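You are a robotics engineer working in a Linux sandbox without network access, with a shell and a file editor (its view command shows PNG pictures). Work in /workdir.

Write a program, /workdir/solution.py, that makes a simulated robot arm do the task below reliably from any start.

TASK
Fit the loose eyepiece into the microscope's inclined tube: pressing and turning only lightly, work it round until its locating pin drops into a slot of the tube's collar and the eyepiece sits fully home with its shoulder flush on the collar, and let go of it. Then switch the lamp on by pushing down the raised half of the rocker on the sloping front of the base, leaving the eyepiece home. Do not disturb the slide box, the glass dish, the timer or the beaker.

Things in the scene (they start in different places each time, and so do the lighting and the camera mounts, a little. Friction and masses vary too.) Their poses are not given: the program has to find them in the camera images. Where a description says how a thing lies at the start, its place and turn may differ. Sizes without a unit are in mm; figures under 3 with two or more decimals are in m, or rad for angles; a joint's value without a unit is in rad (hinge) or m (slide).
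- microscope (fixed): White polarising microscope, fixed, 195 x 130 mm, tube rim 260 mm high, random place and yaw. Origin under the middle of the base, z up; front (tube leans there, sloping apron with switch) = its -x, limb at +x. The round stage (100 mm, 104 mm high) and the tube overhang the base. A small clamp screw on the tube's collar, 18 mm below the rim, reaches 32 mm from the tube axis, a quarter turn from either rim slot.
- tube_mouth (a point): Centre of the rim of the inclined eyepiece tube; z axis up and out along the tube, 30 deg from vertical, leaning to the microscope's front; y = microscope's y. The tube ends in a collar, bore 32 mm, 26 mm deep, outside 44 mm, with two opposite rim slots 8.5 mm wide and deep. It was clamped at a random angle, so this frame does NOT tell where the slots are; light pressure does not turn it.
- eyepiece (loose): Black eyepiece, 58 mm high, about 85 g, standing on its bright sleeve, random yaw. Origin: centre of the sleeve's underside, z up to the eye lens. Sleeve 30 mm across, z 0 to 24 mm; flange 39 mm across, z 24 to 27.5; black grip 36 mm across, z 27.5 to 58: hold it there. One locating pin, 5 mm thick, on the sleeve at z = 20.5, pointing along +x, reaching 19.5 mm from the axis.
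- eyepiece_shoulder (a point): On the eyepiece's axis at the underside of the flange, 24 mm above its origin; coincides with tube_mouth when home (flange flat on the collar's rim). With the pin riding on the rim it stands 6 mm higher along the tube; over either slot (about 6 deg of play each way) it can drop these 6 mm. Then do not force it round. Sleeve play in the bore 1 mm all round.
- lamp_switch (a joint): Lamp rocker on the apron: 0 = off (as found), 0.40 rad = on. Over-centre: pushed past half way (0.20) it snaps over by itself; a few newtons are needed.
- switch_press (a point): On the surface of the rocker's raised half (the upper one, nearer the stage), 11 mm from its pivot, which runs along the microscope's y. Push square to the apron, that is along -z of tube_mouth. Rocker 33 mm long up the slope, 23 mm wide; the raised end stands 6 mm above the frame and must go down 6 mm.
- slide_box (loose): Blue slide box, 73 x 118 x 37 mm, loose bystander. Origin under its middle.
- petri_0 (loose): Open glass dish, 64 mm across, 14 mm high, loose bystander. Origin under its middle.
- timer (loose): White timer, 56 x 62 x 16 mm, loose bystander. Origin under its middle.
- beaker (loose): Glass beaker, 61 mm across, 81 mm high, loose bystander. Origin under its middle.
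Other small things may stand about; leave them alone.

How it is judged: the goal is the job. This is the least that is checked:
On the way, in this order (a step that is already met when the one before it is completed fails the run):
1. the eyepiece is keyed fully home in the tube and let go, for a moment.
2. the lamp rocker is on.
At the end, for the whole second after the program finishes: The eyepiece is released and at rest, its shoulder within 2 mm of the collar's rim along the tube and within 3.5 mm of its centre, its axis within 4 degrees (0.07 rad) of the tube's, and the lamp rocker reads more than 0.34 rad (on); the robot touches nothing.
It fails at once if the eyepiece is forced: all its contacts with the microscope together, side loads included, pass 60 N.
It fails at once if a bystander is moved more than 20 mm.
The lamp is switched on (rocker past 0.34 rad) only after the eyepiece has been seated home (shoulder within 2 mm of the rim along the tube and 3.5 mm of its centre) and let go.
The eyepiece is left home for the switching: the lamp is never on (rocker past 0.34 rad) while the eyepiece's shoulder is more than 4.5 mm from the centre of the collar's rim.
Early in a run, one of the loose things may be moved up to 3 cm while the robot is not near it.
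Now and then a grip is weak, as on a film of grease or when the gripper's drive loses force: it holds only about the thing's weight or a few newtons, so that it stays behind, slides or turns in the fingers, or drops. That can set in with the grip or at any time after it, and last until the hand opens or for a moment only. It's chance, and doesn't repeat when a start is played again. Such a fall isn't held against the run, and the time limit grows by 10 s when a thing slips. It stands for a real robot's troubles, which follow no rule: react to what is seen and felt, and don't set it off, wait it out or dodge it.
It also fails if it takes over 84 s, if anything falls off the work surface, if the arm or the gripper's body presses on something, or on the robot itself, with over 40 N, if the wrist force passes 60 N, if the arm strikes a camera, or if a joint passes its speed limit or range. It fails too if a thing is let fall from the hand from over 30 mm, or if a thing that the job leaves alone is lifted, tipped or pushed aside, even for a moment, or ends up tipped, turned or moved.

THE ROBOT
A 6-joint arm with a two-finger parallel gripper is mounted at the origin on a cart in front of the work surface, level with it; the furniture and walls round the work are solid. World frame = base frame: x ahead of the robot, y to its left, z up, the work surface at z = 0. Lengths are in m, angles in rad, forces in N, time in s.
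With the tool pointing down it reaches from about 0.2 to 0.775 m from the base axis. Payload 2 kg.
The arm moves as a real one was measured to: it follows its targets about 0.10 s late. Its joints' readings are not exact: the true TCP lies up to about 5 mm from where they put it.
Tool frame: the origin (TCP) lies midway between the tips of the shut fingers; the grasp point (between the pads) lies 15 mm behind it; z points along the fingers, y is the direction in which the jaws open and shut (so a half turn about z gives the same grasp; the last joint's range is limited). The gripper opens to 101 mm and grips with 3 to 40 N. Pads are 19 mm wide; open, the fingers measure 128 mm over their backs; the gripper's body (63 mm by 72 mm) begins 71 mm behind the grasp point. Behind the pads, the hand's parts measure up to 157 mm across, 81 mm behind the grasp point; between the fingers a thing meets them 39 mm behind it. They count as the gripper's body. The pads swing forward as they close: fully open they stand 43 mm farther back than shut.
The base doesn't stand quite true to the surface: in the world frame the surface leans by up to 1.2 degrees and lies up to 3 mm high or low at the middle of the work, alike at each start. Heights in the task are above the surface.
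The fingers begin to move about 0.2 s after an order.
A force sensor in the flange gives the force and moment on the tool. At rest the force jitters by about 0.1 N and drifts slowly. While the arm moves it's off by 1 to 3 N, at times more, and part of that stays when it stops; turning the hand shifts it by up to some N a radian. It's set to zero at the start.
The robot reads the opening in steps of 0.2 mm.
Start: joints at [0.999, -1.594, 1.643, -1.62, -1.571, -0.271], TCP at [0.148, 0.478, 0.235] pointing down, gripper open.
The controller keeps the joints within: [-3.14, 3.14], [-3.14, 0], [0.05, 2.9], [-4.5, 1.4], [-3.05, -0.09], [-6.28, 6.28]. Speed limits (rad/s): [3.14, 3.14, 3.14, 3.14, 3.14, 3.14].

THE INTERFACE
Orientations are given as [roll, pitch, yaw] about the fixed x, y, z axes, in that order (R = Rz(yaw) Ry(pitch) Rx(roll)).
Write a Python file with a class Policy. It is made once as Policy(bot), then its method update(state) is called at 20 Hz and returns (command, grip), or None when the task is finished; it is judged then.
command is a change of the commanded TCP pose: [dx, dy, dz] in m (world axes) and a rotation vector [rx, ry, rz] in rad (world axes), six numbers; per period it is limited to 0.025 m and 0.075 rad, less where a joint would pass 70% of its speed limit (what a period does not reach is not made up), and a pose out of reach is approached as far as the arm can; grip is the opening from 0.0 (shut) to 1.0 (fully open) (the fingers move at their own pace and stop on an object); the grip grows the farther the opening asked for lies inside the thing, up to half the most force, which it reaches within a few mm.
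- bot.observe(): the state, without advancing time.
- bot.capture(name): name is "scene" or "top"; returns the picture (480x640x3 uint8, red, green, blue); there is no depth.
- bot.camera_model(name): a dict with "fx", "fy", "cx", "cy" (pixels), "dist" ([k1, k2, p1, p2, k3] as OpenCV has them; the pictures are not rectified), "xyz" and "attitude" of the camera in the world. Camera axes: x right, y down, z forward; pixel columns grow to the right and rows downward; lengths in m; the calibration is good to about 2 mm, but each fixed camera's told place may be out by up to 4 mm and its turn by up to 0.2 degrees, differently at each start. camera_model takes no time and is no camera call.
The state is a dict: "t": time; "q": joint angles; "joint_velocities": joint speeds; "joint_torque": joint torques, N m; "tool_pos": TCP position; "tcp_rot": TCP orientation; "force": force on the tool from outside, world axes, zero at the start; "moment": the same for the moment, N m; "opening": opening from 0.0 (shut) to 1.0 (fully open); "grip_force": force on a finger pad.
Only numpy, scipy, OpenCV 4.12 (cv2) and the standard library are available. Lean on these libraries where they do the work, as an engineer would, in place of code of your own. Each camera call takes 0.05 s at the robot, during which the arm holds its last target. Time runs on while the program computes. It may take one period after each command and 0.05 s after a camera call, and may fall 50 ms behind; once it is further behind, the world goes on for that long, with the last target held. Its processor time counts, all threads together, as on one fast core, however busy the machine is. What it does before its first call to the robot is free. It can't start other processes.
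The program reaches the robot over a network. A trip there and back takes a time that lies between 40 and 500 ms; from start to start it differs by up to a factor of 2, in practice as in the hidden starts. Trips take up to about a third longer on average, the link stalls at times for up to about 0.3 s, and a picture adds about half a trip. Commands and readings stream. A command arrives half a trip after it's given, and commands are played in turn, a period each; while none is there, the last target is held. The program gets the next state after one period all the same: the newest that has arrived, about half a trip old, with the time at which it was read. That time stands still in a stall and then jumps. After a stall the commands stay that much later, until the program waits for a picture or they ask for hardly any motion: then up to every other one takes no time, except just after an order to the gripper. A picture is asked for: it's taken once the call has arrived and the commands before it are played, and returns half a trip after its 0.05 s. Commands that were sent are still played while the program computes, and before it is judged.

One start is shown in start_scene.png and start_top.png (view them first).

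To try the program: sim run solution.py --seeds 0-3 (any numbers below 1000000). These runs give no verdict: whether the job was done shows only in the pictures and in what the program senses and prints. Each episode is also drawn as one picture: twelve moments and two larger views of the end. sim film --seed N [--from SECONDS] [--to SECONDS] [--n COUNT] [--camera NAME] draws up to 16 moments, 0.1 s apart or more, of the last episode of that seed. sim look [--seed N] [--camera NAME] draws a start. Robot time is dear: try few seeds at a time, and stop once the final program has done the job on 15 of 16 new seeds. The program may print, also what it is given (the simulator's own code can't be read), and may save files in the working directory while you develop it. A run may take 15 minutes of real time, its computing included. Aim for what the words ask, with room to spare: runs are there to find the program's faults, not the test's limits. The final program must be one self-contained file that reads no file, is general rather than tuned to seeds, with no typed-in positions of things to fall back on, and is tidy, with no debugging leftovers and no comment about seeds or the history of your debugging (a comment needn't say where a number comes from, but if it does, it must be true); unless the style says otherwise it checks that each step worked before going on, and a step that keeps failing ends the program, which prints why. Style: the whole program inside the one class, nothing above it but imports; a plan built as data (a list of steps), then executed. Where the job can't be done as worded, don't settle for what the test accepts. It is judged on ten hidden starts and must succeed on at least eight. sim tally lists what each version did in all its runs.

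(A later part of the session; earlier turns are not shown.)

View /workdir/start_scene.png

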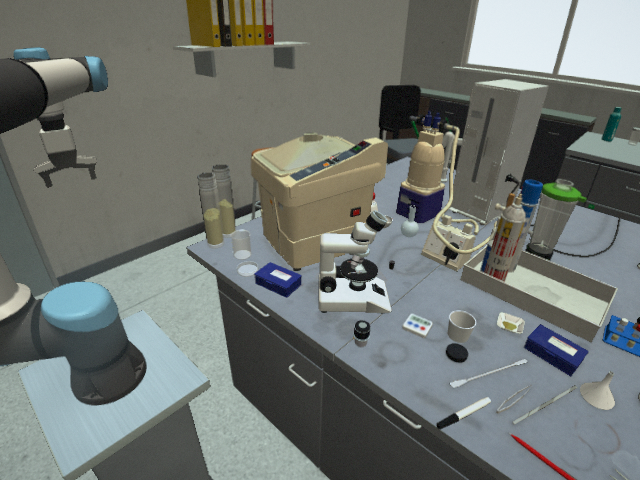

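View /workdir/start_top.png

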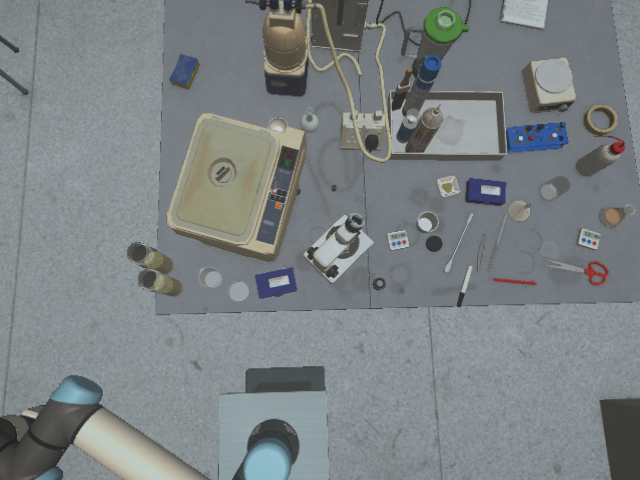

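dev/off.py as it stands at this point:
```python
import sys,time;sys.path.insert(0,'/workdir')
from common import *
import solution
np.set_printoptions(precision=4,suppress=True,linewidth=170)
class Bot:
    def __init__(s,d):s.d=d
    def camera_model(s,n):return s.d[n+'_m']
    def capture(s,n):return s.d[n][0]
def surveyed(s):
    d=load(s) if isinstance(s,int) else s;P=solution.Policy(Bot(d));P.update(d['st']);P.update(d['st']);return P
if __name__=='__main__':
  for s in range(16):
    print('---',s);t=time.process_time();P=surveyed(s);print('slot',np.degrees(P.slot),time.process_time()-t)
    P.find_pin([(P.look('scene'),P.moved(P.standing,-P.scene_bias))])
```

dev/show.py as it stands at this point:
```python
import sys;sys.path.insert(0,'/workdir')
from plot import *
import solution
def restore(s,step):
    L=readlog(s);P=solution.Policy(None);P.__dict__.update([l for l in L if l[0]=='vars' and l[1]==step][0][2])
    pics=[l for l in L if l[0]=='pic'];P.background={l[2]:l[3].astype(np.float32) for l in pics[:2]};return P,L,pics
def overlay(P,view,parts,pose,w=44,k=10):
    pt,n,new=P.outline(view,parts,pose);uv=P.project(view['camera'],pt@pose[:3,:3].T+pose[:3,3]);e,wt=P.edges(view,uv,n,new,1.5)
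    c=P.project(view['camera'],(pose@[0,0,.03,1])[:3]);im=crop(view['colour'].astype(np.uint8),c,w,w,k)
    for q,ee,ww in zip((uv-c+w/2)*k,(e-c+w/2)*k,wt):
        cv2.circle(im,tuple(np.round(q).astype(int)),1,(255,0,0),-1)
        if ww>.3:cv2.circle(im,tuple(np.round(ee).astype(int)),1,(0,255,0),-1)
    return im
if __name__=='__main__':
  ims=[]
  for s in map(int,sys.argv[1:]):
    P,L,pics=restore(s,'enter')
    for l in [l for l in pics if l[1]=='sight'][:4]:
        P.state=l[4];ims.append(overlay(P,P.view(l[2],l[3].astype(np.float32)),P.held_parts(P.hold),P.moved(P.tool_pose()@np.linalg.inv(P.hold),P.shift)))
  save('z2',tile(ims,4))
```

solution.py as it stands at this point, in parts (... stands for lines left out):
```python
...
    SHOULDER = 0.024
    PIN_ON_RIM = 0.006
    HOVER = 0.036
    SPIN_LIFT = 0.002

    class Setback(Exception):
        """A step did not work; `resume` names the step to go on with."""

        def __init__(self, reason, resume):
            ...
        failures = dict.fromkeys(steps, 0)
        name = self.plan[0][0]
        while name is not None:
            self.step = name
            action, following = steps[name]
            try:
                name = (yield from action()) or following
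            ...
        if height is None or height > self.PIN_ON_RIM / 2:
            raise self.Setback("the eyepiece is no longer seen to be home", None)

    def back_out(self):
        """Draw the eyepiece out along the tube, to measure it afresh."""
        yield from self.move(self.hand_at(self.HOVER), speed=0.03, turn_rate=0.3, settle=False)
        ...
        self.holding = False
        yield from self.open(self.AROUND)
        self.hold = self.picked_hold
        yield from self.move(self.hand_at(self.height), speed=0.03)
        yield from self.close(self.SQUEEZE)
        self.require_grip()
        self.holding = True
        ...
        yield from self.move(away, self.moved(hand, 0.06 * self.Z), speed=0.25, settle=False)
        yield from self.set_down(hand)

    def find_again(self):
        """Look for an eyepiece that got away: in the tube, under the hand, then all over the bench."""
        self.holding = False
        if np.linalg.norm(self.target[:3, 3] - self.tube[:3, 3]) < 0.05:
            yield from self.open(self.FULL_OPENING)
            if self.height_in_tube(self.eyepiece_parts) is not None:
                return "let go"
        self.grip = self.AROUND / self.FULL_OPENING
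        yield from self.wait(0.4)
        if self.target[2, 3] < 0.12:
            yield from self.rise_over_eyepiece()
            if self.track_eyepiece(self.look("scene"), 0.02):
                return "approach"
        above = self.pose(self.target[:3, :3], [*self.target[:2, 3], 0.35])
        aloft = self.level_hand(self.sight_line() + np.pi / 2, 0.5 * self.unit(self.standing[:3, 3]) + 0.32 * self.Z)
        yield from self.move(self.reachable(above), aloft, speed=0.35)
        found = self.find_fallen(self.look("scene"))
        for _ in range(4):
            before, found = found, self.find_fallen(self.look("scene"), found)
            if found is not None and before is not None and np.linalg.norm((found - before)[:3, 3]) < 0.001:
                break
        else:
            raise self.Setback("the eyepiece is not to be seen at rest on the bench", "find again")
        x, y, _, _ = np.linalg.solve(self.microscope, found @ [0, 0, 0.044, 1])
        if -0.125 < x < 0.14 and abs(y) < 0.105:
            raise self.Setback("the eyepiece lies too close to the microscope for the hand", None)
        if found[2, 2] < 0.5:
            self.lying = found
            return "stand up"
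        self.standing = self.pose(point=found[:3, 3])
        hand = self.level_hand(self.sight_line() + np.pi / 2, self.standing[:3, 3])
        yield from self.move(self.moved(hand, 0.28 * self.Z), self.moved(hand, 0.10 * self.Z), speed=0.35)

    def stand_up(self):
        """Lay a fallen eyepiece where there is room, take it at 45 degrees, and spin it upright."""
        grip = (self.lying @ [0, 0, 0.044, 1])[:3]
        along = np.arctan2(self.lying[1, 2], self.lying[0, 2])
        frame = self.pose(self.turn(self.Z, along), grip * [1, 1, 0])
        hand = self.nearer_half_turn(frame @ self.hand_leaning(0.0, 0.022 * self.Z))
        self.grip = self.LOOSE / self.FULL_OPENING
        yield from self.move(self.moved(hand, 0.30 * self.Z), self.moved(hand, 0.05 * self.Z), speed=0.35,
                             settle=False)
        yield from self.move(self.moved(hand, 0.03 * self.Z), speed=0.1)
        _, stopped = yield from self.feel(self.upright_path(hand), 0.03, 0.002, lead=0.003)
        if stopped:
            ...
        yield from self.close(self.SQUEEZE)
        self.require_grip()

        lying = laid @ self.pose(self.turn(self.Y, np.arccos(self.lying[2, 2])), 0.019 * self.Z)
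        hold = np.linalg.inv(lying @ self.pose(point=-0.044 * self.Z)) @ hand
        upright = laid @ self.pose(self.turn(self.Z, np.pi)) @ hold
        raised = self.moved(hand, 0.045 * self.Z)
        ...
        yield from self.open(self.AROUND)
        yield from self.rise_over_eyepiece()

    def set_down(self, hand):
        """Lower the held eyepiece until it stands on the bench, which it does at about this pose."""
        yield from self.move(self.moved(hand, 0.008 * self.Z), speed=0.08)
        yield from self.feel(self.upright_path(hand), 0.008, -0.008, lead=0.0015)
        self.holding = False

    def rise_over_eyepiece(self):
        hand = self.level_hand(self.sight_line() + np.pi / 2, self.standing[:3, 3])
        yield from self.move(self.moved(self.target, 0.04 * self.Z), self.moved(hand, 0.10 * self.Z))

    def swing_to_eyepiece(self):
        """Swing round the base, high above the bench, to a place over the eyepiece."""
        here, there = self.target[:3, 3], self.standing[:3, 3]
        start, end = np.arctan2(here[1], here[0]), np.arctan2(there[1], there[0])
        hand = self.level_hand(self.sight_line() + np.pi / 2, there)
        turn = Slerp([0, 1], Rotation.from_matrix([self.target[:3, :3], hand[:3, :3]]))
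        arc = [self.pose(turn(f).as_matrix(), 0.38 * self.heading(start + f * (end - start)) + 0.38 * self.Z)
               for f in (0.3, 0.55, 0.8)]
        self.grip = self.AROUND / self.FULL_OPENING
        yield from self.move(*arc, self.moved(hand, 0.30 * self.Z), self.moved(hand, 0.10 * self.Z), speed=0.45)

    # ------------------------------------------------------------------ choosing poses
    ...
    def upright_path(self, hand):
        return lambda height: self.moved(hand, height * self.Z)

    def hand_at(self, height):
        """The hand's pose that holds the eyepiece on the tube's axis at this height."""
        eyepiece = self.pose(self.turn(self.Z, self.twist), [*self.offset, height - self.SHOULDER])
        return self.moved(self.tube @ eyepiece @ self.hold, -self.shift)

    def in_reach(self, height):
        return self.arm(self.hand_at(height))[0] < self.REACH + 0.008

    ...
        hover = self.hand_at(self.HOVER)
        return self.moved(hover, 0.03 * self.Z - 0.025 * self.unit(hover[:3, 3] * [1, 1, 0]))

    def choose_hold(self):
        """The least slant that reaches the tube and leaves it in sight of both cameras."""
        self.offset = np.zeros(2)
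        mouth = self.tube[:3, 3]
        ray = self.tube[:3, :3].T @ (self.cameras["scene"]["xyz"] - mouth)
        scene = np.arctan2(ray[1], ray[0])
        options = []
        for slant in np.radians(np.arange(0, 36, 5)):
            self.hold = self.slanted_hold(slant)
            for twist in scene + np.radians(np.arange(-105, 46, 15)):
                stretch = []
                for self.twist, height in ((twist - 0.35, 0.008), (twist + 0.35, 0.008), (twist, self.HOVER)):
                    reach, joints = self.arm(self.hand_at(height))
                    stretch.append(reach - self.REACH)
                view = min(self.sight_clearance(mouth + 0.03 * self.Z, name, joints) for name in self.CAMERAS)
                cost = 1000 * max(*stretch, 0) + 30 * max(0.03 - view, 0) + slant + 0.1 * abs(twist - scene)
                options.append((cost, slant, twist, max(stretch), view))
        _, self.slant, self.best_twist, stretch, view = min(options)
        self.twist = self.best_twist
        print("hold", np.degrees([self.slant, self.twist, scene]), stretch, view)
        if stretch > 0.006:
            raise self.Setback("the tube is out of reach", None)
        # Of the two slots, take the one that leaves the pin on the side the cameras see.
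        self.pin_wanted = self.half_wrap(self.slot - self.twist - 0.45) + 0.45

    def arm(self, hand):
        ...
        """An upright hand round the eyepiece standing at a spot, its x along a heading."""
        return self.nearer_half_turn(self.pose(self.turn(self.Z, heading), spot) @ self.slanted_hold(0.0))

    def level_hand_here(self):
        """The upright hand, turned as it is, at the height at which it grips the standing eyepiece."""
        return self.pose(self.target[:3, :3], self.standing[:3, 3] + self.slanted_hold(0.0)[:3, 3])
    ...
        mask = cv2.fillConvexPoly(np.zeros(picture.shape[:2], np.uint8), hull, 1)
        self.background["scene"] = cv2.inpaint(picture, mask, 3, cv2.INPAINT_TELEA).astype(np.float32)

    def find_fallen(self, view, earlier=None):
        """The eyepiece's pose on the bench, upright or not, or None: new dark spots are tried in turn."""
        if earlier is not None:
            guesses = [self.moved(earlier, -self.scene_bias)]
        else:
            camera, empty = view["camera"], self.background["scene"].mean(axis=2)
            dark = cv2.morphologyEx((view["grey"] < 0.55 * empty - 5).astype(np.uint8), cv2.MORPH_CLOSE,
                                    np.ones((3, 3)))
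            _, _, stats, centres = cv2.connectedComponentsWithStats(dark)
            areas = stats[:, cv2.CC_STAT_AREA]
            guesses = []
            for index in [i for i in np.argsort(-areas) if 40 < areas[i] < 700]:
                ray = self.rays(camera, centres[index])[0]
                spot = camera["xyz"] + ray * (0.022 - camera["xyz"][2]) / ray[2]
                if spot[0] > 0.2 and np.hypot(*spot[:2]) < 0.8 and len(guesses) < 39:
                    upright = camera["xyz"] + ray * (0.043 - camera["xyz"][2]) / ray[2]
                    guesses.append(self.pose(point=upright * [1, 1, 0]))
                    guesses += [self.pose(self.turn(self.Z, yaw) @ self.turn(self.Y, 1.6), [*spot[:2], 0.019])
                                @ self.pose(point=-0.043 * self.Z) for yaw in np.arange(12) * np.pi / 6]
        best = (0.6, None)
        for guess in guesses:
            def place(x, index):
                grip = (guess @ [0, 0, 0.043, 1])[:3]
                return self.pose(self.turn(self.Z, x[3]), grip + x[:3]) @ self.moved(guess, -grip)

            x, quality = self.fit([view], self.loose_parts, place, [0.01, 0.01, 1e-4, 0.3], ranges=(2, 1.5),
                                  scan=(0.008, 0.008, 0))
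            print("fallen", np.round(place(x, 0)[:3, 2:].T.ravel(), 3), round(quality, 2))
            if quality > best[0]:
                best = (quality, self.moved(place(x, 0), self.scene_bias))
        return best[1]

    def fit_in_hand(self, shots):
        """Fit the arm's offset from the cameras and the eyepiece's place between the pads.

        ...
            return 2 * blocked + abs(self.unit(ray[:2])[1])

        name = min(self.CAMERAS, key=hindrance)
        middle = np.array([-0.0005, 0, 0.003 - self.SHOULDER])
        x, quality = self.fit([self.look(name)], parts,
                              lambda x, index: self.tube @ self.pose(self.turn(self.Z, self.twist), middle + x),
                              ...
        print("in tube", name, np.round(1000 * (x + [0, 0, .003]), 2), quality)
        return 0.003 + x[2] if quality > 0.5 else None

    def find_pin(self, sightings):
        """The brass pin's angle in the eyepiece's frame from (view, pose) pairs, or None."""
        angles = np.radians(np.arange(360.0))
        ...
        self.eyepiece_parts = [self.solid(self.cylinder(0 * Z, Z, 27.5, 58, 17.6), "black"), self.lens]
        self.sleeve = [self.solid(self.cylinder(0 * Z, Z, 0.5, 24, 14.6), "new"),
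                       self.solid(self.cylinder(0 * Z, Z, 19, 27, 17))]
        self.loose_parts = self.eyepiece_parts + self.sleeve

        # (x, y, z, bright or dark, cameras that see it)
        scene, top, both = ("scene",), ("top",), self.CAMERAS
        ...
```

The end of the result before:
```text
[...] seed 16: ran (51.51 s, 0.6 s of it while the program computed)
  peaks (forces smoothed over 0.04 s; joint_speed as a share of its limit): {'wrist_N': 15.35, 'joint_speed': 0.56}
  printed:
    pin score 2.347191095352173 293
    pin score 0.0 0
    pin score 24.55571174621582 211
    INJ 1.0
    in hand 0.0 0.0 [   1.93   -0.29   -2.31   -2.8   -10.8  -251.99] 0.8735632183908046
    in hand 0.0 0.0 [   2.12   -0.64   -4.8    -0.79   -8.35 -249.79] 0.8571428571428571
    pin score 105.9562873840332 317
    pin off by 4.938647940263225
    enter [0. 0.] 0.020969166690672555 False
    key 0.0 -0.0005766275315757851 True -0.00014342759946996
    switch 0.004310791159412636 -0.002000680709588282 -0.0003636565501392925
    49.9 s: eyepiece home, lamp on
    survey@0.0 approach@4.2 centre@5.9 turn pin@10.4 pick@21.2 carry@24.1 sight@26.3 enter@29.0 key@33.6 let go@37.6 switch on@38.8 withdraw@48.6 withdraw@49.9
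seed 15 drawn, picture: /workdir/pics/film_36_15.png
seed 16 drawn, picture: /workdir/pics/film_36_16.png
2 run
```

```bash
cd /workdir; python3 - <<'E'
import re
t=open('solution.py').read()
def rep(a,b,new):
    global t
    i=t.index(a);j=t.index(b,i);t=t[:i]+new+t[j:]
def sub(a,b):
    global t
    assert a in t,a
    t=t.replace(a,b)
t=re.sub(r'\n *print\("[^\n]*','',t)
sub("            self.step = name\n","")
rep("    def find_again","    def stand_up",'''    def find_again(self):
        """Look for an eyepiece that got away: in the tube, under the hand, then all over the bench."""
        self.holding = False
        if np.linalg.norm(self.target[:3, 3] - self.tube[:3, 3]) < 0.1:
            yield from self.open(self.FULL_OPENING)
            if self.height_in_tube(self.eyepiece_parts) is not None:
                return "let go"
        self.grip = self.AROUND / self.FULL_OPENING
        yield from self.wait(0.4)
        found = None
        if self.target[2, 3] < 0.12:
            yield from self.rise_over_eyepiece()
            found = self.find_at_rest()
        if found is None:
            aloft = 0.5 * self.unit(self.standing[:3, 3]) + 0.32 * self.Z
            yield from self.hop(self.level_hand(self.sight_line() + np.pi / 2, aloft))
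            found = self.find_at_rest()
        if found is None:
            raise self.Setback("the eyepiece is not to be seen at rest on the bench", "find again")
        x, y, _, _ = np.linalg.solve(self.microscope, found @ [0, 0, self.GRIP_MIDDLE, 1])
        if -0.125 < x < 0.14 and abs(y) < 0.105:
            raise self.Setback("the eyepiece lies too close to the microscope for the hand", None)
        if found[2, 2] < 0.5:
            self.lying = found
            return "stand up"
        self.standing = self.pose(point=found[:3, 3] * [1, 1, 0])
        yield from self.hop(self.hand_over_eyepiece())

''')
sub('''        yield from self.move(self.moved(hand, 0.30 * self.Z), self.moved(hand, 0.05 * self.Z), speed=0.35,
                             settle=False)
''','''        yield from self.hop(self.moved(hand, 0.07 * self.Z), settle=False)
''')
rep("    def rise_over_eyepiece","    def swing_to",'''    def rise_over_eyepiece(self):
        yield from self.move(self.moved(self.target, 0.04 * self.Z), self.hand_over_eyepiece())

    def hop(self, hand, settle=True):
        """Go to a pose over the bench; unless it is close by, pass above the microscope's height."""
        way = []
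        if np.linalg.norm((hand - self.target)[:2, 3]) > 0.04 or abs(hand - self.target)[2, 3] > 0.1:
            way = [self.reachable(self.pose(p[:3, :3], [*p[:2, 3], 0.33])) for p in (self.target, hand)]
        yield from self.move(*way, hand, speed=0.35, settle=settle)

''')
sub('''        hand = self.level_hand(self.sight_line() + np.pi / 2, there)
''','''        hand = self.hand_over_eyepiece()
''')
sub("self.moved(hand, 0.30 * self.Z), self.moved(hand, 0.10 * self.Z), speed=0.45)","self.moved(hand, 0.2 * self.Z), hand, speed=0.45)")
sub('''    def level_hand_here''','''    def hand_over_eyepiece(self):
        """Ready to go down round the eyepiece, and high enough to leave it in the scene camera's sight."""
        return self.level_hand(self.sight_line() + np.pi / 2, self.standing[:3, 3] + 0.1 * self.Z)

    def level_hand_here''')
sub('''    def find_fallen''','''    def find_at_rest(self):
        """The fallen eyepiece's pose once two pictures agree on it, or None."""
        found = self.find_fallen(self.look("scene"))
        for _ in range(6):
            if found is None:
                break
            before, found = found, self.find_fallen(self.look("scene"), found)
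            if found is not None and np.linalg.norm((found - before) @ [0, 0, self.GRIP_MIDDLE, 1]) < 0.001:
                return found
        return None

    def find_fallen''')
rep("    def find_fallen","    def fit_in_hand",'''    def find_fallen(self, view, earlier=None):
        """The eyepiece's pose on the bench, upright or lying, or None. An earlier pose saves the search."""
        guesses = self.fallen_guesses(view) if earlier is None else [self.moved(earlier, -self.scene_bias)]
        best, found = 0.65, None
        for guess in guesses:
            def place(x, index):
                grip = (guess @ [0, 0, self.GRIP_MIDDLE, 1])[:3]
                return self.pose(self.turn(self.Z, x[3]), grip + x[:3]) @ self.moved(guess, -grip)

            x, quality = self.fit([view], self.eyepiece_parts + self.sleeve, place, [0.01, 0.01, 1e-4, 0.3],
                                  scan=(0.008, 0.008, 0))
            if quality > best:
                best, found = quality, self.moved(place(x, 0), self.scene_bias)
        return found

    def fallen_guesses(self, view):
        """Upright and lying poses at the largest dark spots that the empty bench does not have."""
        eye = view["camera"]["xyz"]
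        dark = view["grey"] < 0.55 * self.background["scene"].mean(axis=2) - 5
        dark = cv2.morphologyEx(dark.astype(np.uint8), cv2.MORPH_CLOSE, np.ones((3, 3)))
        _, _, stats, centres = cv2.connectedComponentsWithStats(dark)
        areas = stats[:, cv2.CC_STAT_AREA]
        rays = self.rays(view["camera"], centres)
        standing, lying = (eye + rays * (z - eye[2]) / rays[:, 2:] for z in (self.GRIP_MIDDLE, self.LYING_HEIGHT))
        likely = (areas > 40) & (areas < 700) & (lying[:, 0] > 0.2) & (np.hypot(*lying.T[:2]) < 0.8)
        guesses = []
        for index in [i for i in np.argsort(-areas) if likely[i]][:3]:
            guesses.append(self.pose(point=standing[index]))
            guesses += [self.pose(self.turn(self.Z, yaw) @ self.turn(self.Y, self.LYING_TIP), lying[index])
                        for yaw in np.arange(12) * np.pi / 6]
        return [guess @ self.pose(point=-self.GRIP_MIDDLE * self.Z) for guess in guesses]

''')
sub("        self.loose_parts = self.eyepiece_parts + self.sleeve\n","")
sub("    SPIN_LIFT = 0.002\n","    SPIN_LIFT = 0.002\n    GRIP_MIDDLE = 0.044          # of the black grip, from the sleeve's end\n    LYING_HEIGHT, LYING_TIP = 0.019, 1.6   # its axis when it lies on flange and grip\n")
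sub("[0, 0, 0.044, 1]","[0, 0, self.GRIP_MIDDLE, 1]")
sub("self.turn(self.Y, np.arccos(self.lying[2, 2])), 0.019 * self.Z)","self.turn(self.Y, self.LYING_TIP), self.LYING_HEIGHT * self.Z)")
sub("-0.044 * self.Z","-self.GRIP_MIDDLE * self.Z")
sub('''        yield from self.move(self.hand_at(self.height), speed=0.03)
''','''        if np.linalg.norm((self.hand_at(self.height) - self.target)[:3, 3]) > 0.02:
            yield from self.move(self.hand_at(self.HOVER), speed=0.08, settle=False)
        yield from self.move(self.hand_at(self.height), speed=0.03)
''')
rep("    def choose_hold","        # Of the two slots",'''    def choose_hold(self):
        """The least slant, and its twist round the tube, that is in reach and leaves both cameras a view."""
        mouth = self.tube[:3, 3]
        ray = self.tube[:3, :3].T @ (self.cameras["scene"]["xyz"] - mouth)
        bearing = np.arctan2(ray[1], ray[0])
        options = []
        for slant in np.radians(np.arange(0, 36, 5)):
            hold = self.slanted_hold(slant)
            for twist in bearing + np.radians(np.arange(-105, 46, 15)):
                reach, joints = self.arm(self.in_tube(self.HOVER, twist) @ hold)
                reach = max(reach, *(self.arm(self.in_tube(0.008, twist + a) @ hold)[0] for a in (-0.35, 0.35)))
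                room = min(self.sight_clearance(mouth + 0.03 * self.Z, name, joints) for name in self.CAMERAS)
                cost = 1000 * max(reach - self.REACH, 0) + 30 * max(0.03 - room, 0) + slant + abs(twist - bearing) / 10
                options.append((cost, slant, twist, reach))
        _, self.slant, self.best_twist, reach = min(options)
        if reach > self.REACH + 0.006:
            raise self.Setback("the tube is out of reach", None)
''')
sub("self.slot - self.twist - 0.45","self.slot - self.best_twist - 0.45")
rep("    def hand_at","    def in_reach",'''    def in_tube(self, height, twist, offset=(0, 0)):
        """The eyepiece's pose in line with the tube, as the cameras would see it."""
        return self.tube @ self.pose(self.turn(self.Z, twist), [*offset, height - self.SHOULDER])

    def hand_at(self, height):
        """The hand's pose that holds the eyepiece in line with the tube at this height."""
        return self.moved(self.in_tube(height, self.twist, self.offset) @ self.hold, -self.shift)

''')
rep("        middle = np.array([-0.0005","    def find_pin",'''        halfway = self.PIN_ON_RIM / 2
        x, quality = self.fit([self.look(name)], parts,
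                              lambda x, index: self.in_tube(halfway + x[2], self.twist, x[:2] - [0.0005, 0]),
                              [0.0005, 0.0005, 0.01], scan=(0, 0, 0.006))
        return halfway + x[2] if quality > 0.5 else None

''')
sub("    def set_down(self","    # ------------------------------------------------------------------ moves that steps share\n\n    def set_down(self")
sub("    def back_out(self)","    # ------------------------------------------------------------------ steps after a setback\n\n    def back_out(self)")
open('solution.py','w').write(t)
w=open('dev/wrap.txt').read()
w=w.replace("        r=super().update(st)\n","        r=super().update(st)\n").replace("class Policy(_Base):\n","""class Policy(_Base):
    @property
    def step(s):
        f=s.script.gi_frame
        return (f.f_locals.get('name') or 'end') if f else 'end'
    def fit(s,*a,**k):
        x,q=super().fit(*a,**k)
        if s.step not in('find again',) or q>.6: s.qs.append('%s:%.2f'%(s.step[:2],q))
        return x,q
    def feel(s,*a,**k):
        r=yield from super().feel(*a,**k); s.fs.append('%s:%.1f%s'%(s.step[:2],r[0]*1000,'*'*int(r[1]))); return r
    def height_in_tube(s,p):
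        r=super().height_in_tube(p); s.fs.append('seen:%s'%(None if r is None else round(r*1000,1))); return r
    qs=[];fs=[]
""").replace("print(' '.join(s.times))","print(' '.join(s.times));print(' '.join(s.qs));print(' '.join(s.fs),'slant',round(np.degrees(s.slant)))")
open('dev/wrap.txt','w').write(w)
E
cat solution.py; awk 'length>120' solution.py
```

```bash
cd /workdir/dev; python3 - <<'E'
from off import *
from show import restore
import solution
F=solution.Policy.fit;Q=[]
def fit(s,*a,**k):
    x,q=F(s,*a,**k);Q.append(round(q,2));return x,q
solution.Policy.fit=fit
for s in range(16):
    P=surveyed(s);P.twist=P.best_twist;Q.clear()
    for n in P.CAMERAS:
        P.look=lambda _:P.view(n,load(s)[n][1].astype(np.float32));P.height_in_tube(P.eyepiece_parts)
    e=list(Q);Q.clear();f=P.find_fallen(P.view('scene',load(s)['scene'][1].astype(np.float32)))
    print(s,'empty tube',np.array(e),'fallen',None if f is None else (f[:3,3]-P.standing[:3,3],f[2,2].round(2)),np.array(sorted(Q)[-3:]),Q[0])
for s in(7,10,11,12):
    P,L,pics=restore(s,'carry');P.standing=[l for l in L if l[0]=='vars'][1][2]['standing'];P.paint_out_eyepiece()
    for l in [l for l in pics if l[1]=='find again'][:1]:
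        Q.clear();t=time.time();f=P.find_fallen(P.view('scene',l[3].astype(np.float32)));print(s,None if f is None else f[:3,2:].T.ravel(),np.array(sorted(Q)[-4:]),len(Q),time.time()-t)
E
```

```text
import cv2
import numpy as np
from scipy.ndimage import gaussian_filter1d, map_coordinates, uniform_filter1d
from scipy.optimize import least_squares
from scipy.spatial import ConvexHull
from scipy.spatial.transform import Rotation, Slerp


class Policy:
    """Keys the eyepiece into the microscope's tube, then switches the lamp on.

    The arm often cannot reach far enough to line the hand up with the tube, so the
    eyepiece is gripped at a slant. A slanted hand can turn it only a little in the tube,
    so its pin is first turned on the bench to suit the slots seen in the collar.

    Poses are 4x4 matrices in m. Outline models of things are in mm.
    """

    PERIOD = 0.05
    CAMERAS = ("scene", "top")
    X, Y, Z = np.eye(3)

    # Arm and gripper.
    SHOULDER_HEIGHT, UPPER_ARM, FOREARM = 0.1625, 0.425, 0.3922
    WRIST_SIDE, WRIST_DROP, WRIST_TO_TCP = 0.1333, 0.0997, 0.333
    REACH = 0.806                # shoulder to first wrist joint, elbow still a little bent
    FULL_OPENING = 0.101
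    AROUND, LOOSE, SQUEEZE = 0.060, 0.051, 0.025   # openings: to go round the eyepiece, free it, hold it
    PAD_BEHIND_TCP = 0.0192      # middle of the pads when they hold the eyepiece
    STIFFNESS = 13000.0          # N/m, hand against something rigid

    # Microscope, in its own frame.
    TUBE_LEAN = np.radians(30)
    MOUTH = np.array([-0.0535, -0.0001, 0.2604])
    ROCKER_PIVOT = np.array([-0.0730, 0.0, 0.0390])   # level with the top of its frame

    # Eyepiece. A "height" is that of its shoulder over the rim, along the tube.
    SHOULDER = 0.024
    PIN_ON_RIM = 0.006
    HOVER = 0.036
    SPIN_LIFT = 0.002
    GRIP_MIDDLE = 0.044          # of the black grip, from the sleeve's end
    LYING_HEIGHT, LYING_TIP = 0.019, 1.6   # its axis when it lies on flange and grip

    class Setback(Exception):
        """A step did not work; `resume` names the step to go on with."""

        def __init__(self, reason, resume):
            super().__init__(reason)
            self.resume = resume

    # ------------------------------------------------------------------ the plan

    def __init__(self, bot):
        self.bot = bot
        # (name, action, step that follows unless the action returns another)
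        self.plan = [
            ("survey", self.survey, "approach"),
            ("approach", self.approach, "centre"),
            ("centre", self.centre, "turn pin"),
            ("turn pin", self.turn_pin, "pick"),
            ("pick", self.pick, "carry"),
            ("carry", self.carry, "sight"),
            ("sight", self.sight, "enter"),
            ("enter", self.enter, "key"),
            ("key", self.key, "let go"),
            ("let go", self.let_go, "switch on"),
            ("switch on", self.switch_on, "withdraw"),
            ("withdraw", self.withdraw, None),
            # Only after a setback:
            ("back out", self.back_out, "carry"),
            ("grip again", self.grip_again, "key"),
            ("put back", self.put_back, "find again"),
            ("find again", self.find_again, "approach"),
            ("stand up", self.stand_up, "approach"),
        ]
        self.build_models()
        self.state = None
        self.target = None
        self.grip = 1.0
        self.holding = False
        self.shift = np.zeros(3)     # where the cameras see the hand, less where the arm puts it
        self.script = self.execute()

    def update(self, state):
        self.state = state
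        command = next(self.script, None)
        return None if command is None else (command, self.grip)

    def execute(self):
        self.target = self.tool_pose()
        steps = {name: (action, following) for name, action, following in self.plan}
        failures = dict.fromkeys(steps, 0)
        name = self.plan[0][0]
        while name is not None:
            action, following = steps[name]
            try:
                name = (yield from action()) or following
            except self.Setback as setback:
                failures[name] += 1
                print(f"{self.state['t']:.1f} s, {name}: {setback}")
                if failures[name] >= 3 or setback.resume not in steps:
                    print(f"Giving up at '{name}': {setback}")
                    return
                name = setback.resume
        print(f"{self.state['t']:.1f} s: eyepiece home, lamp on")

    # ------------------------------------------------------------------ steps

    def survey(self):
        """Find the microscope, its slots and the eyepiece, and choose how to hold it."""
        yield from self.wait(self.PERIOD)
        self.cameras = {name: self.camera(name) for name in self.CAMERAS}
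        self.background = {name: self.bot.capture(name).astype(np.float32) for name in self.CAMERAS}
        views = [self.view(name, self.background[name]) for name in self.CAMERAS]
        self.find_microscope(views)
        self.slot = self.find_slot(views)
        self.find_eyepiece(views)
        self.paint_out_eyepiece()
        self.choose_hold()
        yield from self.swing_to_eyepiece()

    def approach(self):
        """Look again from close by, as the eyepiece may have been moved, and go down round it."""
        view = self.look("scene")
        if not self.track_eyepiece(view, 0.04):
            raise self.Setback("the eyepiece is not standing where it was", "find again")
        self.pin = self.find_pin([(view, self.moved(self.standing, -self.scene_bias))])
        hand = self.level_hand(self.sight_line() + np.pi / 2, self.standing[:3, 3])
        yield from self.move(self.moved(hand, 0.06 * self.Z), hand, speed=0.12)

    def centre(self):
        """Close the jaws on it in two directions, which brings it onto the hand's axis."""
        yield from self.close(0.034)
        yield from self.grip_across(self.sight_line(), self.AROUND)

    def turn_pin(self):
        """Turn the eyepiece just off the bench until its pin is seen, then so that it will meet a slot."""
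        for angle in (np.pi, np.pi / 2, np.pi):
            if self.pin is not None:
                break
            if angle < np.pi:   # unseen from either side, so it lies under a finger
                yield from self.move(self.level_hand_here())
                yield from self.grip_across(self.sight_line() + np.pi / 2, self.LOOSE)
            yield from self.spin(angle * np.copysign(1, self.state["q"][5]))
            yield from self.settle()
            view = self.look("scene")
            self.pin = self.find_pin([(view, self.fit_in_jaws(view))])
        if self.pin is None:
            raise self.Setback("the pin is not to be seen", "find again")
        yield from self.spin(self.spin_angle(self.lean_heading() + self.pin_wanted - self.pin))
        yield from self.move(self.level_hand_here())
        self.require_grip()
        yield from self.open(self.LOOSE)

    def pick(self):
        """Take the eyepiece at the chosen slant and lift it."""
        self.twist, self.offset, self.pin_in_hand = self.best_twist, np.zeros(2), self.pin_wanted
        self.picked_at = self.pose(self.turn(self.Z, self.lean_heading()), self.standing[:3, 3])
        hand = self.nearer_half_turn(self.picked_at @ self.slanted_hold(self.slant))
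        self.hold = self.picked_hold = np.linalg.inv(self.picked_at) @ hand
        yield from self.move(hand)
        yield from self.close(self.SQUEEZE)
        self.require_grip()
        self.holding = True
        yield from self.move(self.moved(hand, 0.05 * self.Z), speed=0.1, settle=False)

    def carry(self):
        """Bring it over the tube, with the jaws turned out of the top camera's way."""
        shown = self.over_tube()
        ray = shown[:3, :3].T @ (self.cameras["top"]["xyz"] - shown[:3, 3])
        shown = shown @ self.pose(self.turn(self.Z, self.half_wrap(np.arctan2(ray[1], ray[0]))))
        way = [self.beside_tube(shown)] if self.target[2, 3] < 0.2 else []
        yield from self.move(*way, shown, speed=0.25)

    def sight(self):
        """Measure the held eyepiece and its pin against the tube, with both cameras."""
        shots = self.shoot()
        self.fit_in_hand(shots)
        self.require_reach()
        yield from self.move(self.hand_at(self.HOVER), speed=0.1)
        shots += self.shoot()
        self.fit_in_hand(shots)
        if not self.aim_pin(shots):
            quarter = np.copysign(np.pi / 2, -self.state["q"][5])
            half_turn = [self.over_tube() @ self.pose(self.turn(self.Z, k * quarter)) for k in range(3)]
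            yield from self.move(*half_turn, speed=0.1)
            self.aim_pin(self.shoot())
            yield from self.move(*half_turn[1::-1], settle=False)
        self.require_reach()
        yield from self.move(self.hand_at(self.HOVER), speed=0.1, settle=False)

    def enter(self):
        """Feel the sleeve into the bore, trying places close by if it lands on the rim."""
        clear, inside = self.SHOULDER + 0.003, self.SHOULDER - 0.003
        for offset in [np.zeros(2)] + [0.0015 * self.heading(a)[:2] for a in np.arange(6) * np.pi / 3]:
            self.offset = offset
            yield from self.move(self.hand_at(clear), speed=0.03, turn_rate=0.6)
            height, stopped = yield from self.feel(self.hand_at, clear, inside)
            if not stopped:
                break
            clear = height + 0.0015
            yield from self.move(self.hand_at(clear), speed=0.02, settle=False)
        else:
            raise self.Setback("the sleeve does not find the bore", "back out")
        _, stopped = yield from self.feel(self.hand_at, inside - 0.001, self.PIN_ON_RIM + 0.005, lead=0.002)
        if stopped:
            raise self.Setback("the sleeve sticks in the bore", "back out")

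    def key(self):
        """Press lightly, and work the eyepiece round until the pin drops into the slot."""
        clear = self.PIN_ON_RIM + 0.002
        aim = self.twist
        for angle in np.radians([0, 9, -9, 18, -18, 27, -27, 36, -36]):
            self.twist = aim + angle
            if not self.in_reach(clear):
                continue
            yield from self.move(self.hand_at(clear), speed=0.015, turn_rate=0.4)
            felt, stopped = yield from self.feel(self.hand_at, clear, -0.003)
            self.height = self.height_in_tube(self.held_parts(self.hold, sleeve=False))
            if self.height is None:
                raise self.Setback("the eyepiece is not in the tube", "back out")
            if self.height < self.PIN_ON_RIM / 2:
                return
            if not stopped or self.height - felt > 0.003:
                raise self.Setback("the eyepiece slides in the fingers", "grip again")
            clear = felt + 0.0015
            yield from self.move(self.hand_at(clear), speed=0.02, settle=False)
        self.twist = aim
        raise self.Setback("the pin does not find a slot", "back out")

    def let_go(self):
        """Open wide, which also draws the pads back, and see that the eyepiece is home."""
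        self.holding = False
        yield from self.open(self.FULL_OPENING)
        self.height = self.height_in_tube(self.eyepiece_parts)
        if self.height is None:
            raise self.Setback("the eyepiece has left the tube", "find again")
        if self.height > self.PIN_ON_RIM / 2:
            raise self.Setback("the eyepiece is not home", "grip again")

    def switch_on(self):
        """Push the rocker's raised half with the shut fingertips, and feel that it stays down."""
        up_slope, across, normal = self.tube[:3, :3].T
        pivot = self.microscope[:3, :3] @ self.ROCKER_PIVOT + self.microscope[:3, 3] - self.shift
        level = self.nearer_half_turn(self.pose(np.c_[-up_slope, across, -normal], pivot))
        side = across * np.sign(-across @ pivot)
        away = self.moved(self.target, 0.012 * self.Z)
        yield from self.move(away, self.reachable(self.moved(away, 0.12 * side)), settle=False)
        self.grip = 0.0
        over = self.moved(level, 0.016 * up_slope + 0.020 * normal)
        beside = self.reachable(self.moved(over, 0.025 * normal + 0.11 * side))
        self.way_out = [over, beside]
        yield from self.move(beside, over, speed=0.3, settle=False)
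        for along in (0.016, 0.012, 0.020):
            def hand(height):
                return self.moved(level, along * up_slope + height * normal)

            yield from self.move(hand(0.015), speed=0.04)
            raised, _ = yield from self.feel(hand, 0.015, -0.006, lead=0.0018, on_pad=True)
            pressed, _ = yield from self.feel(hand, raised - 0.001, raised - 0.009, force=7.0, lead=0.0012)
            yield from self.move(hand(pressed + 0.005), speed=0.04)
            stays, _ = yield from self.feel(hand, pressed + 0.005, pressed + 0.0018, lead=0.0015, on_pad=True)
            yield from self.move(hand(0.015), speed=0.08, settle=False)
            if raised - stays > 0.0035:
                return
        raise self.Setback("the rocker does not stay down", None)

    def withdraw(self):
        """Take the hand clear, and see that the eyepiece is still home."""
        yield from self.move(*self.way_out, speed=0.15)
        height = self.height_in_tube(self.eyepiece_parts)
        if height is None or height > self.PIN_ON_RIM / 2:
            raise self.Setback("the eyepiece is no longer seen to be home", None)

    # ------------------------------------------------------------------ steps after a setback

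    def back_out(self):
        """Draw the eyepiece out along the tube, to measure it afresh."""
        yield from self.move(self.hand_at(self.HOVER), speed=0.03, turn_rate=0.3, settle=False)
        self.offset = np.zeros(2)

    def grip_again(self):
        """Let the eyepiece rest in the tube and take a fresh grip on it."""
        self.holding = False
        yield from self.open(self.AROUND)
        self.hold = self.picked_hold
        if np.linalg.norm((self.hand_at(self.height) - self.target)[:3, 3]) > 0.02:
            yield from self.move(self.hand_at(self.HOVER), speed=0.08, settle=False)
        yield from self.move(self.hand_at(self.height), speed=0.03)
        yield from self.close(self.SQUEEZE)
        self.require_grip()
        self.holding = True
        self.aim_pin(self.shoot())

    def put_back(self):
        """Stand the eyepiece where it was picked up."""
        away = self.beside_tube(self.moved(self.target, 0.02 * self.Z))
        hand = self.picked_at @ self.hold
        yield from self.move(away, self.moved(hand, 0.06 * self.Z), speed=0.25, settle=False)
        yield from self.set_down(hand)

    def find_again(self):
        """Look for an eyepiece that got away: in the tube, under the hand, then all over the bench."""
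        self.holding = False
        if np.linalg.norm(self.target[:3, 3] - self.tube[:3, 3]) < 0.1:
            yield from self.open(self.FULL_OPENING)
            if self.height_in_tube(self.eyepiece_parts) is not None:
                return "let go"
        self.grip = self.AROUND / self.FULL_OPENING
< truncated lines 311-879 >
...els

    def build_models(self):
        """Things as convex parts, each with the way its outline shows, and as marks for a rough search."""
        X, Y, Z = self.X, self.Y, self.Z
        tube = self.turn(Y, -self.TUBE_LEAN) @ Z
        mouth = np.array([-52.7, 0, 260])
        base = np.vstack([self.prism([(92.4, 45.7), (-42.9, 45.7), (-96.1, 13.7)], 63.1),
                          self.prism([(92.4, 6), (-42.9, 6), (-96.1, 6)], 62)])
        self.microscope_parts = [
            self.solid(base, "white"),
            self.solid(self.prism([(90.3, 195.6), (-10, 195.6), (-25, 172), (89.3, 172)], 25.5), "white"),  # arm
            self.solid(self.prism([(52, 46), (92, 46), (92, 175), (52, 175)], 22)),  # limb
            self.solid(self.prism([(40, 46), (92, 46), (92, 108), (40, 108)], 32)),  # focus block
            self.solid(self.prism([(20, 190), (-35, 190), (-50, 218), (-10, 241), (18, 222)], 24)),  # head
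            self.solid(self.cylinder(-6 * X, Z, 108, 185, 25)),  # nosepiece
            self.solid(self.cylinder(-10.9 * X, Z, 100.4, 104, 50.2), "black"),  # stage
            self.solid(self.cylinder(-10.2 * X, Z, 46, 52, 22.7), "black"),  # lamp
            self.solid(self.cylinder(71.3 * X + 80 * Z, Y, 30.3, 45.5, 21.3), "black"),  # focus knobs
            self.solid(self.cylinder(71.3 * X + 80 * Z, -Y, 30.3, 45.5, 21.3), "black"),
            self.solid(self.prism([(-50.9, 41.2), (-85.6, 20.6), (-53, 44.9), (-86.6, 22.3)], 14.3), "black"),
            self.solid(self.cylinder(mouth, tube, -30, -9.2, 22.3), "black"),  # collar
            self.solid(self.cylinder(mouth, tube, -8, 0, 23.5)),  # rim
            self.arc(mouth - 9.2 * tube, tube, 20.9, "white", near=0.3),
            self.arc(mouth, tube, 15.4, "black", near=0.65),
            self.arc(mouth - 9.2 * tube, -tube, 17, "black", near=0.65),
        ]
        self.lens = self.arc(58 * Z, Z, 9.6, "white")
        self.eyepiece_parts = [self.solid(self.cylinder(0 * Z, Z, 27.5, 58, 17.6), "black"), self.lens]
        self.sleeve = [self.solid(self.cylinder(0 * Z, Z, 0.5, 24, 14.6), "new"),
                       self.solid(self.cylinder(0 * Z, Z, 19, 27, 17))]

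        # (x, y, z, bright or dark, cameras that see it)
        scene, top, both = ("scene",), ("top",), self.CAMERAS
        self.microscope_marks = [
            (-68, 0, 28, -1, scene), (-76, 0, 24, -1, scene), (-48, 0, 104, -1, scene), (-35, 28, 104, -1, scene),
            (-35, -28, 104, -1, scene), (-10, 40, 104, -1, both), (73, 42, 80, -1, both), (-38, 0, 240, -1, scene),
            (-50, 0, 260, -1, top), (-80, 45, 24, 1, both), (-80, -45, 24, 1, scene), (-50, 50, 35, 1, both),
            (-10, 55, 46, 1, scene), (30, 55, 46, 1, both), (70, 0, 196, 1, both), (35, 0, 196, 1, both)]
        ring = [self.heading(a)[:2] for a in np.arange(8) * np.pi / 4]
        self.eyepiece_marks = (3 * [(0, 0, 58, 1, both)] + 2 * [(0, 0, 30, -1, scene)]
                               + [(*14 * r, 58, -1, both) for r in ring] + [(*28 * r, 50, 1, top) for r in ring])

    def held_parts(self, hold, sleeve=True):
        """What shows of the eyepiece between the fingers, and the parts of the hand that hide it."""
        pad = [(x * w, y, -z) for w, y, z in [(11, 18, 2), (11, 28, 2), (13, 18, 40), (14, 42, 32)] for x in (-1, 1)]
        link = [(x * 15, y, -z) for y, z in [(18, 32), (42, 30), (0, 80), (32, 90)] for x in (-1, 1)]
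        body = [(x * 22, y * 38, -z) for x in (-1, 1) for y in (-1, 1) for z in (78, 230)]
        hand = [np.array(piece) * [1, side, 1] for piece in (pad, link) for side in (-1, 1)] + [np.array(body)]
        parts = [self.solid(piece @ hold[:3, :3].T + 1000 * hold[:3, 3]) for piece in hand]
        parts += [self.solid(self.cylinder(0 * self.Z, self.Z, 28.3, 57.5, 17)), self.lens,
                  self.arc(27.8 * self.Z, self.Z, 17.9, "black", near=0.4)]
        return parts + self.sleeve if sleeve else parts

    def circle(self, centre, axis, radius):
        first = self.unit(np.cross(axis, [1.0, 0.3, 0.2]))
        angles = np.arange(24)[:, None] * np.pi / 12
        return centre + radius * (np.cos(angles) * first + np.sin(angles) * np.cross(axis, first))

    def cylinder(self, origin, axis, start, end, radius):
        return np.vstack([self.circle(origin + h * axis, axis, radius) for h in (start, end)])

    @staticmethod
    def prism(profile, half_width):
        return np.array([(x, y, z) for x, z in profile for y in (-half_width, half_width)], float)

    @staticmethod
    def solid(corners, shows=None):
        """A convex part. It hides what is behind it, and its outline shows as "black", as "white"
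        (only between the first half of its corners) or as "new" against the first pictures."""
        return {"corners": corners / 1000, "shows": shows,
                "faces": np.unique(ConvexHull(corners / 1000).equations.round(6), axis=0)}

    def arc(self, centre, axis, radius, shows, near=-2.0):
        """A circle, "black" or "white" inside, of which only the side nearer the camera may count."""
        return {"corners": self.circle(centre, axis, radius) / 1000, "shows": shows, "axis": axis, "near": near}

    def outline(self, view, parts, pose):
        """Visible points of the parts' outlines, the image directions in which the picture should
        brighten there, and which of them are looked for in the picture of what has changed."""
        camera = view["camera"]
        eye = (camera["xyz"] - pose[:3, 3]) @ pose[:3, :3]
        found = []
        for part in parts:
            if part["shows"] is None:
                continue
            corners = part["corners"]
            pixels = self.project(camera, corners @ pose[:3, :3].T + pose[:3, 3])
            first = cv2.convexHull(pixels.astype(np.float32), returnPoints=False)[:, 0]
            second = np.roll(first, -1)
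            sides = pixels[second] - pixels[first]
            lengths = np.linalg.norm(sides, axis=1)
            ends = np.r_[0, np.cumsum(lengths)]
            stations = np.arange(0.01, ends[-1], 1.0)
            side = np.searchsorted(ends, stations) - 1
            share = ((stations - ends[side]) / lengths[side])[:, None]
            points = corners[first[side]] * (1 - share) + corners[second[side]] * share
            normals = sides[side, ::-1] * [1, -1] / lengths[side, None] * (1 if part["shows"] == "black" else -1)
            keep = np.ones(len(points), bool)
            if "axis" in part:
                centre, towards = corners.mean(axis=0), self.unit(eye - corners.mean(axis=0))
                upright = towards @ part["axis"]
                keep &= abs(upright) > 0.2 or part["near"] > 0
                level = self.unit(towards - upright * part["axis"]) * np.sign(upright)
                keep &= (points - centre) @ level > part["near"] * np.linalg.norm(corners[0] - centre)
            elif part["shows"] == "white":
                keep &= np.maximum(first, second)[side] < len(corners) // 2
            found.append((part, points[keep], normals[keep]))
        points, normals = (np.vstack([entry[k] for entry in found]) for k in (1, 2))
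        owners = np.repeat([id(part) for part, _, _ in found], [len(entry[1]) for entry in found])
        new = np.isin(owners, [id(part) for part in parts if part["shows"] == "new"])
        rays = self.unit(eye - points)
        visible = np.ones(len(points), bool)
        for part in parts:
            if "faces" in part:
                slope = rays @ part["faces"][:, :3].T + 1e-12
                cut = -(points @ part["faces"][:, :3].T + part["faces"][:, 3]) / slope
                enters, leaves = np.where(slope < 0, cut, -1).max(axis=1), np.where(slope > 0, cut, 9).min(axis=1)
                visible &= (np.maximum(enters, 0.001) >= leaves) | (owners == id(part))
        return points[visible], normals[visible], new[visible]

    # ------------------------------------------------------------------ image fitting

    def search(self, views, marks, yaws):
        """The few rough (place, yaw) on the bench at which a pattern of bright and dark marks fits best."""
        cell, border = 0.004, 25
        grid = np.stack(np.meshgrid(np.arange(0.2, 0.9, cell), np.arange(-0.8, 0.5, cell), [0.0], indexing="ij"), -1)
        grid = grid[:, :, 0]
        layers = {}
        for view in views:
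            picture = np.log(cv2.GaussianBlur(view["grey"], (0, 0), 1) + 30)
            for z in {mark[2] for mark in marks if view["name"] in mark[4]}:
                pixels = self.project(view["camera"], grid + z / 1000 * self.Z).astype(np.float32)
                layers[view["name"], z] = cv2.remap(picture, pixels, None, cv2.INTER_LINEAR,
                                                    borderMode=cv2.BORDER_REPLICATE)
        inner = grid[border:-border, border:-border]
        best = []
        for yaw in yaws:
            shades = {1: [], -1: []}
            for x, y, z, shade, names in marks:
                i, j = border + np.round(self.turn(self.Z, yaw)[:2, :2] @ [x, y] / 1000 / cell).astype(int)
                shades[shade] += [layers[name, z][i:i + inner.shape[0], j:j + inner.shape[1]] for name in names]
            score = sum(shade * np.mean(found, axis=0) - 0.5 * np.std(found, axis=0)
                        for shade, found in shades.items())
            peaks = score == cv2.dilate(score, np.ones((9, 9)))
            order = np.argsort(-score[peaks])[:5]
            best += [(value, spot, yaw) for value, spot in zip(score[peaks][order], inner[peaks][order])]
        return [entry[1:] for entry in sorted(best, key=lambda entry: -entry[0])[:5]]

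    @staticmethod
    def sample(view, pixels, new):
        """Picture values at pixels whose first axis runs over the outline's points."""
        values = np.empty(pixels.shape[:-1])
        for rows, picture in ((~new, view["grey"]), (new, view["change"])):
            values[rows] = map_coordinates(picture, np.moveaxis(pixels[rows], -1, 0)[::-1], order=1)
        return values

    def edges(self, view, pixels, normals, new, distance):
        """The edge near each outline point, and a weight that grows with its contrast."""
        steps = np.arange(-distance - 1.5, distance + 1.51, 0.25)
        profile = self.sample(view, pixels[:, None] + normals[:, None] * steps[:, None], new)
        slope = 4 * gaussian_filter1d(profile, 2, axis=1, order=1)
        rows = np.arange(len(pixels))[:, None]
        peak = 6 + np.argmax((slope * np.exp(-0.5 * (steps / distance) ** 2))[:, 6:-6], axis=1)
        for _ in range(3):
            peak += np.argmax(slope[rows, peak[:, None] + [-1, 0, 1]], axis=1) - 1
        before, top, after = slope[rows, peak[:, None] + [-1, 0, 1]].T
        offset = steps[peak] + 0.25 * np.clip((before - after) / np.minimum(2 * (before + after) - 4 * top, -1e-6),
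                                              -1, 1)
        return pixels + normals * offset[:, None], np.clip((top - 4) / 16, 0, 1) * (np.abs(offset) < distance)

    def fit(self, views, parts, place, spread, ranges=(2, 1.5, 1.5), scan=None):
        """Fit a model's outline to the edges in the views.

        place(x, index) is the model's pose in one view. x starts at zero, is expected to stay within
        `spread`, and begins with a shift, which is first scanned over `scan` if given.
        Returns x and the share of the outline that lies on an edge.
        """
        spread = np.array(spread)
        x = np.zeros(len(spread))

        def pixels(x, index, points):
            pose = place(x, index)
            return self.project(views[index]["camera"], points @ pose[:3, :3].T + pose[:3, 3])

        def outlines():
            return [self.outline(view, parts, place(x, index)) for index, view in enumerate(views)]

        if scan is not None:
            shifts = np.stack(np.meshgrid(*(np.arange(-s, s + 1e-4, 0.002) for s in scan)), -1).reshape(-1, 3)
            score = np.zeros(len(shifts))
            for index, (points, normals, new) in enumerate(outlines()):
                camera, origin = views[index]["camera"], place(x, index)[:3, 3]
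                axes = [place(step, index)[:3, 3] - origin for step in np.eye(len(x))[:3]]
                moved = pixels(x, index, points)[:, None] + self.project(camera, origin + shifts @ axes)
                moved -= self.project(camera, origin)
                outside, inside = (self.sample(views[index], moved + s * normals[:, None], new) for s in (1, -1))
                score += np.clip(outside - inside, -50, 50).sum(axis=0)
            x[:3] = shifts[score.argmax()]

        for distance in ranges:
            matches = [(points, normals, *self.edges(views[index], pixels(x, index, points), normals, new, distance))
                       for index, (points, normals, new) in enumerate(outlines())]
            weights = np.concatenate([match[3] for match in matches])

            def misses(x):
                return np.concatenate([np.sum((pixels(x, index, points) - found) * normals, axis=1)
                                       for index, (points, normals, found, _) in enumerate(matches)])

            x = least_squares(lambda x: np.r_[weights * misses(x), 0.5 * x / spread], x, loss="soft_l1",
                              f_scale=distance / 6, x_scale=spread, max_nfev=8).x
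        return x, np.mean((weights > 0.3) & (np.abs(misses(x)) < 0.8)) if len(weights) else 0.0

    # ------------------------------------------------------------------ geometry

    @staticmethod
    def project(camera, points):
        local = (points - camera["xyz"]) @ camera["rot"]
        x, y = local[..., 0] / local[..., 2], local[..., 1] / local[..., 2]
        k1, k2, p1, p2, k3 = camera["dist"]
        r2 = x * x + y * y
        radial = 1 + r2 * (k1 + r2 * (k2 + r2 * k3)) + 2 * (p1 * y + p2 * x)
        return np.stack([x * radial + p2 * r2, y * radial + p1 * r2], -1) * camera["focal"] + camera["centre"]

    @staticmethod
    def rays(camera, pixels):
        flat = cv2.undistortPoints(((pixels - camera["centre"]) / camera["focal"]).reshape(-1, 1, 2),
                                   np.eye(3), camera["dist"])[:, 0]
        return np.c_[flat, np.ones(len(flat))] @ camera["rot"].T

    @staticmethod
    def pose(rotation=np.eye(3), point=(0, 0, 0)):
        pose = np.eye(4)
        pose[:3, :3], pose[:3, 3] = rotation, point
        return pose

    def moved(self, pose, step):
        return self.pose(pose[:3, :3], pose[:3, 3] + step)

    @staticmethod
    def turn(axis, angle):
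        return Rotation.from_rotvec(axis * angle).as_matrix()

    @staticmethod
    def heading(angle):
        return np.array([np.cos(angle), np.sin(angle), 0.0])

    @staticmethod
    def unit(vectors):
        return vectors / np.linalg.norm(vectors, axis=-1, keepdims=True)

    @staticmethod
    def wrap(angle):
        return (angle + np.pi) % (2 * np.pi) - np.pi

    @staticmethod
    def half_wrap(angle):
        return (angle + np.pi / 2) % np.pi - np.pi / 2
```

```text
0 empty tube [0.21 0.21] fallen (array([-0.    ,  0.0001, -0.    ]), np.float64(1.0)) [0.82 0.85 0.92] 0.92
1 empty tube [0.21 0.2 ] fallen (array([-0., -0., -0.]), np.float64(1.0)) [0.55 0.85 0.98] 0.98
2 empty tube [0.36 0.28] fallen (array([ 0.    ,  0.0002, -0.    ]), np.float64(1.0)) [0.61 0.88 0.98] 0.98
3 empty tube [0.38 0.19] fallen (array([ 0.0003,  0.0002, -0.    ]), np.float64(1.0)) [0.57 0.94 0.98] 0.98
4 empty tube [0.25 0.38] fallen (array([-0.0001,  0.0001, -0.    ]), np.float64(1.0)) [0.57 0.88 0.99] 0.99
5 empty tube [0.21 0.21] fallen (array([-0.0002, -0.    , -0.    ]), np.float64(1.0)) [0.6  0.91 0.98] 0.98
6 empty tube [0.25 0.21] fallen (array([-0.    ,  0.0001,  0.    ]), np.float64(1.0)) [0.6 0.9 1. ] 1.0
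7 empty tube [0.32 0.21] fallen (array([-0.0001,  0.0002, -0.    ]), np.float64(1.0)) [0.61 0.91 0.98] 0.98
8 empty tube [0.18 0.2 ] fallen (array([ 0.    ,  0.0001, -0.    ]), np.float64(1.0)) [0.85 0.85 0.97] 0.97
9 empty tube [0.31 0.3 ] fallen (array([-0.0001, -0.    , -0.    ]), np.float64(1.0)) [0.62 0.93 0.99] 0.99
10 empty tube [0.33 0.22] fallen (array([ 0.    , -0.0001, -0.    ]), np.float64(1.0)) [0.6  0.68 0.94] 0.94
11 empty tube [0.29 0.36] fallen (array([ 0.,  0., -0.]), np.float64(1.0)) [0.66 0.91 0.98] 0.98
12 empty tube [0.27 0.22] fallen (array([ 0.0002,  0.0001, -0.    ]), np.float64(1.0)) [0.57 0.59 0.94] 0.94
13 empty tube [0.21 0.22] fallen (array([ 0.    , -0.0002, -0.    ]), np.float64(1.0)) [0.58 0.89 0.96] 0.96
14 empty tube [0.07 0.2 ] fallen (array([-0.,  0., -0.]), np.float64(1.0)) [0.62 0.86 0.96] 0.96
15 empty tube [0.27 0.28] fallen (array([ 0.0001, -0.    , -0.    ]), np.float64(1.0)) [0.58 0.81 0.97] 0.97
7 [ 0.      0.      1.      0.4931 -0.3498 -0.    ] [0.47 0.63 0.91 0.99] 26 0.7819104194641113
10 [-0.9476 -0.318  -0.0292  0.5264 -0.4621  0.0203] [0.59 0.59 0.84 0.85] 13 0.40416955947875977
11 [-0.9815 -0.1894 -0.0292  0.4848 -0.3829  0.0203] [0.58 0.6  0.87 0.88] 13 0.400012731552124
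12 [-0.9156 -0.401  -0.0292  0.4625 -0.4054  0.0203] [0.59 0.6  0.89 0.91] 26 0.6681685447692871
```

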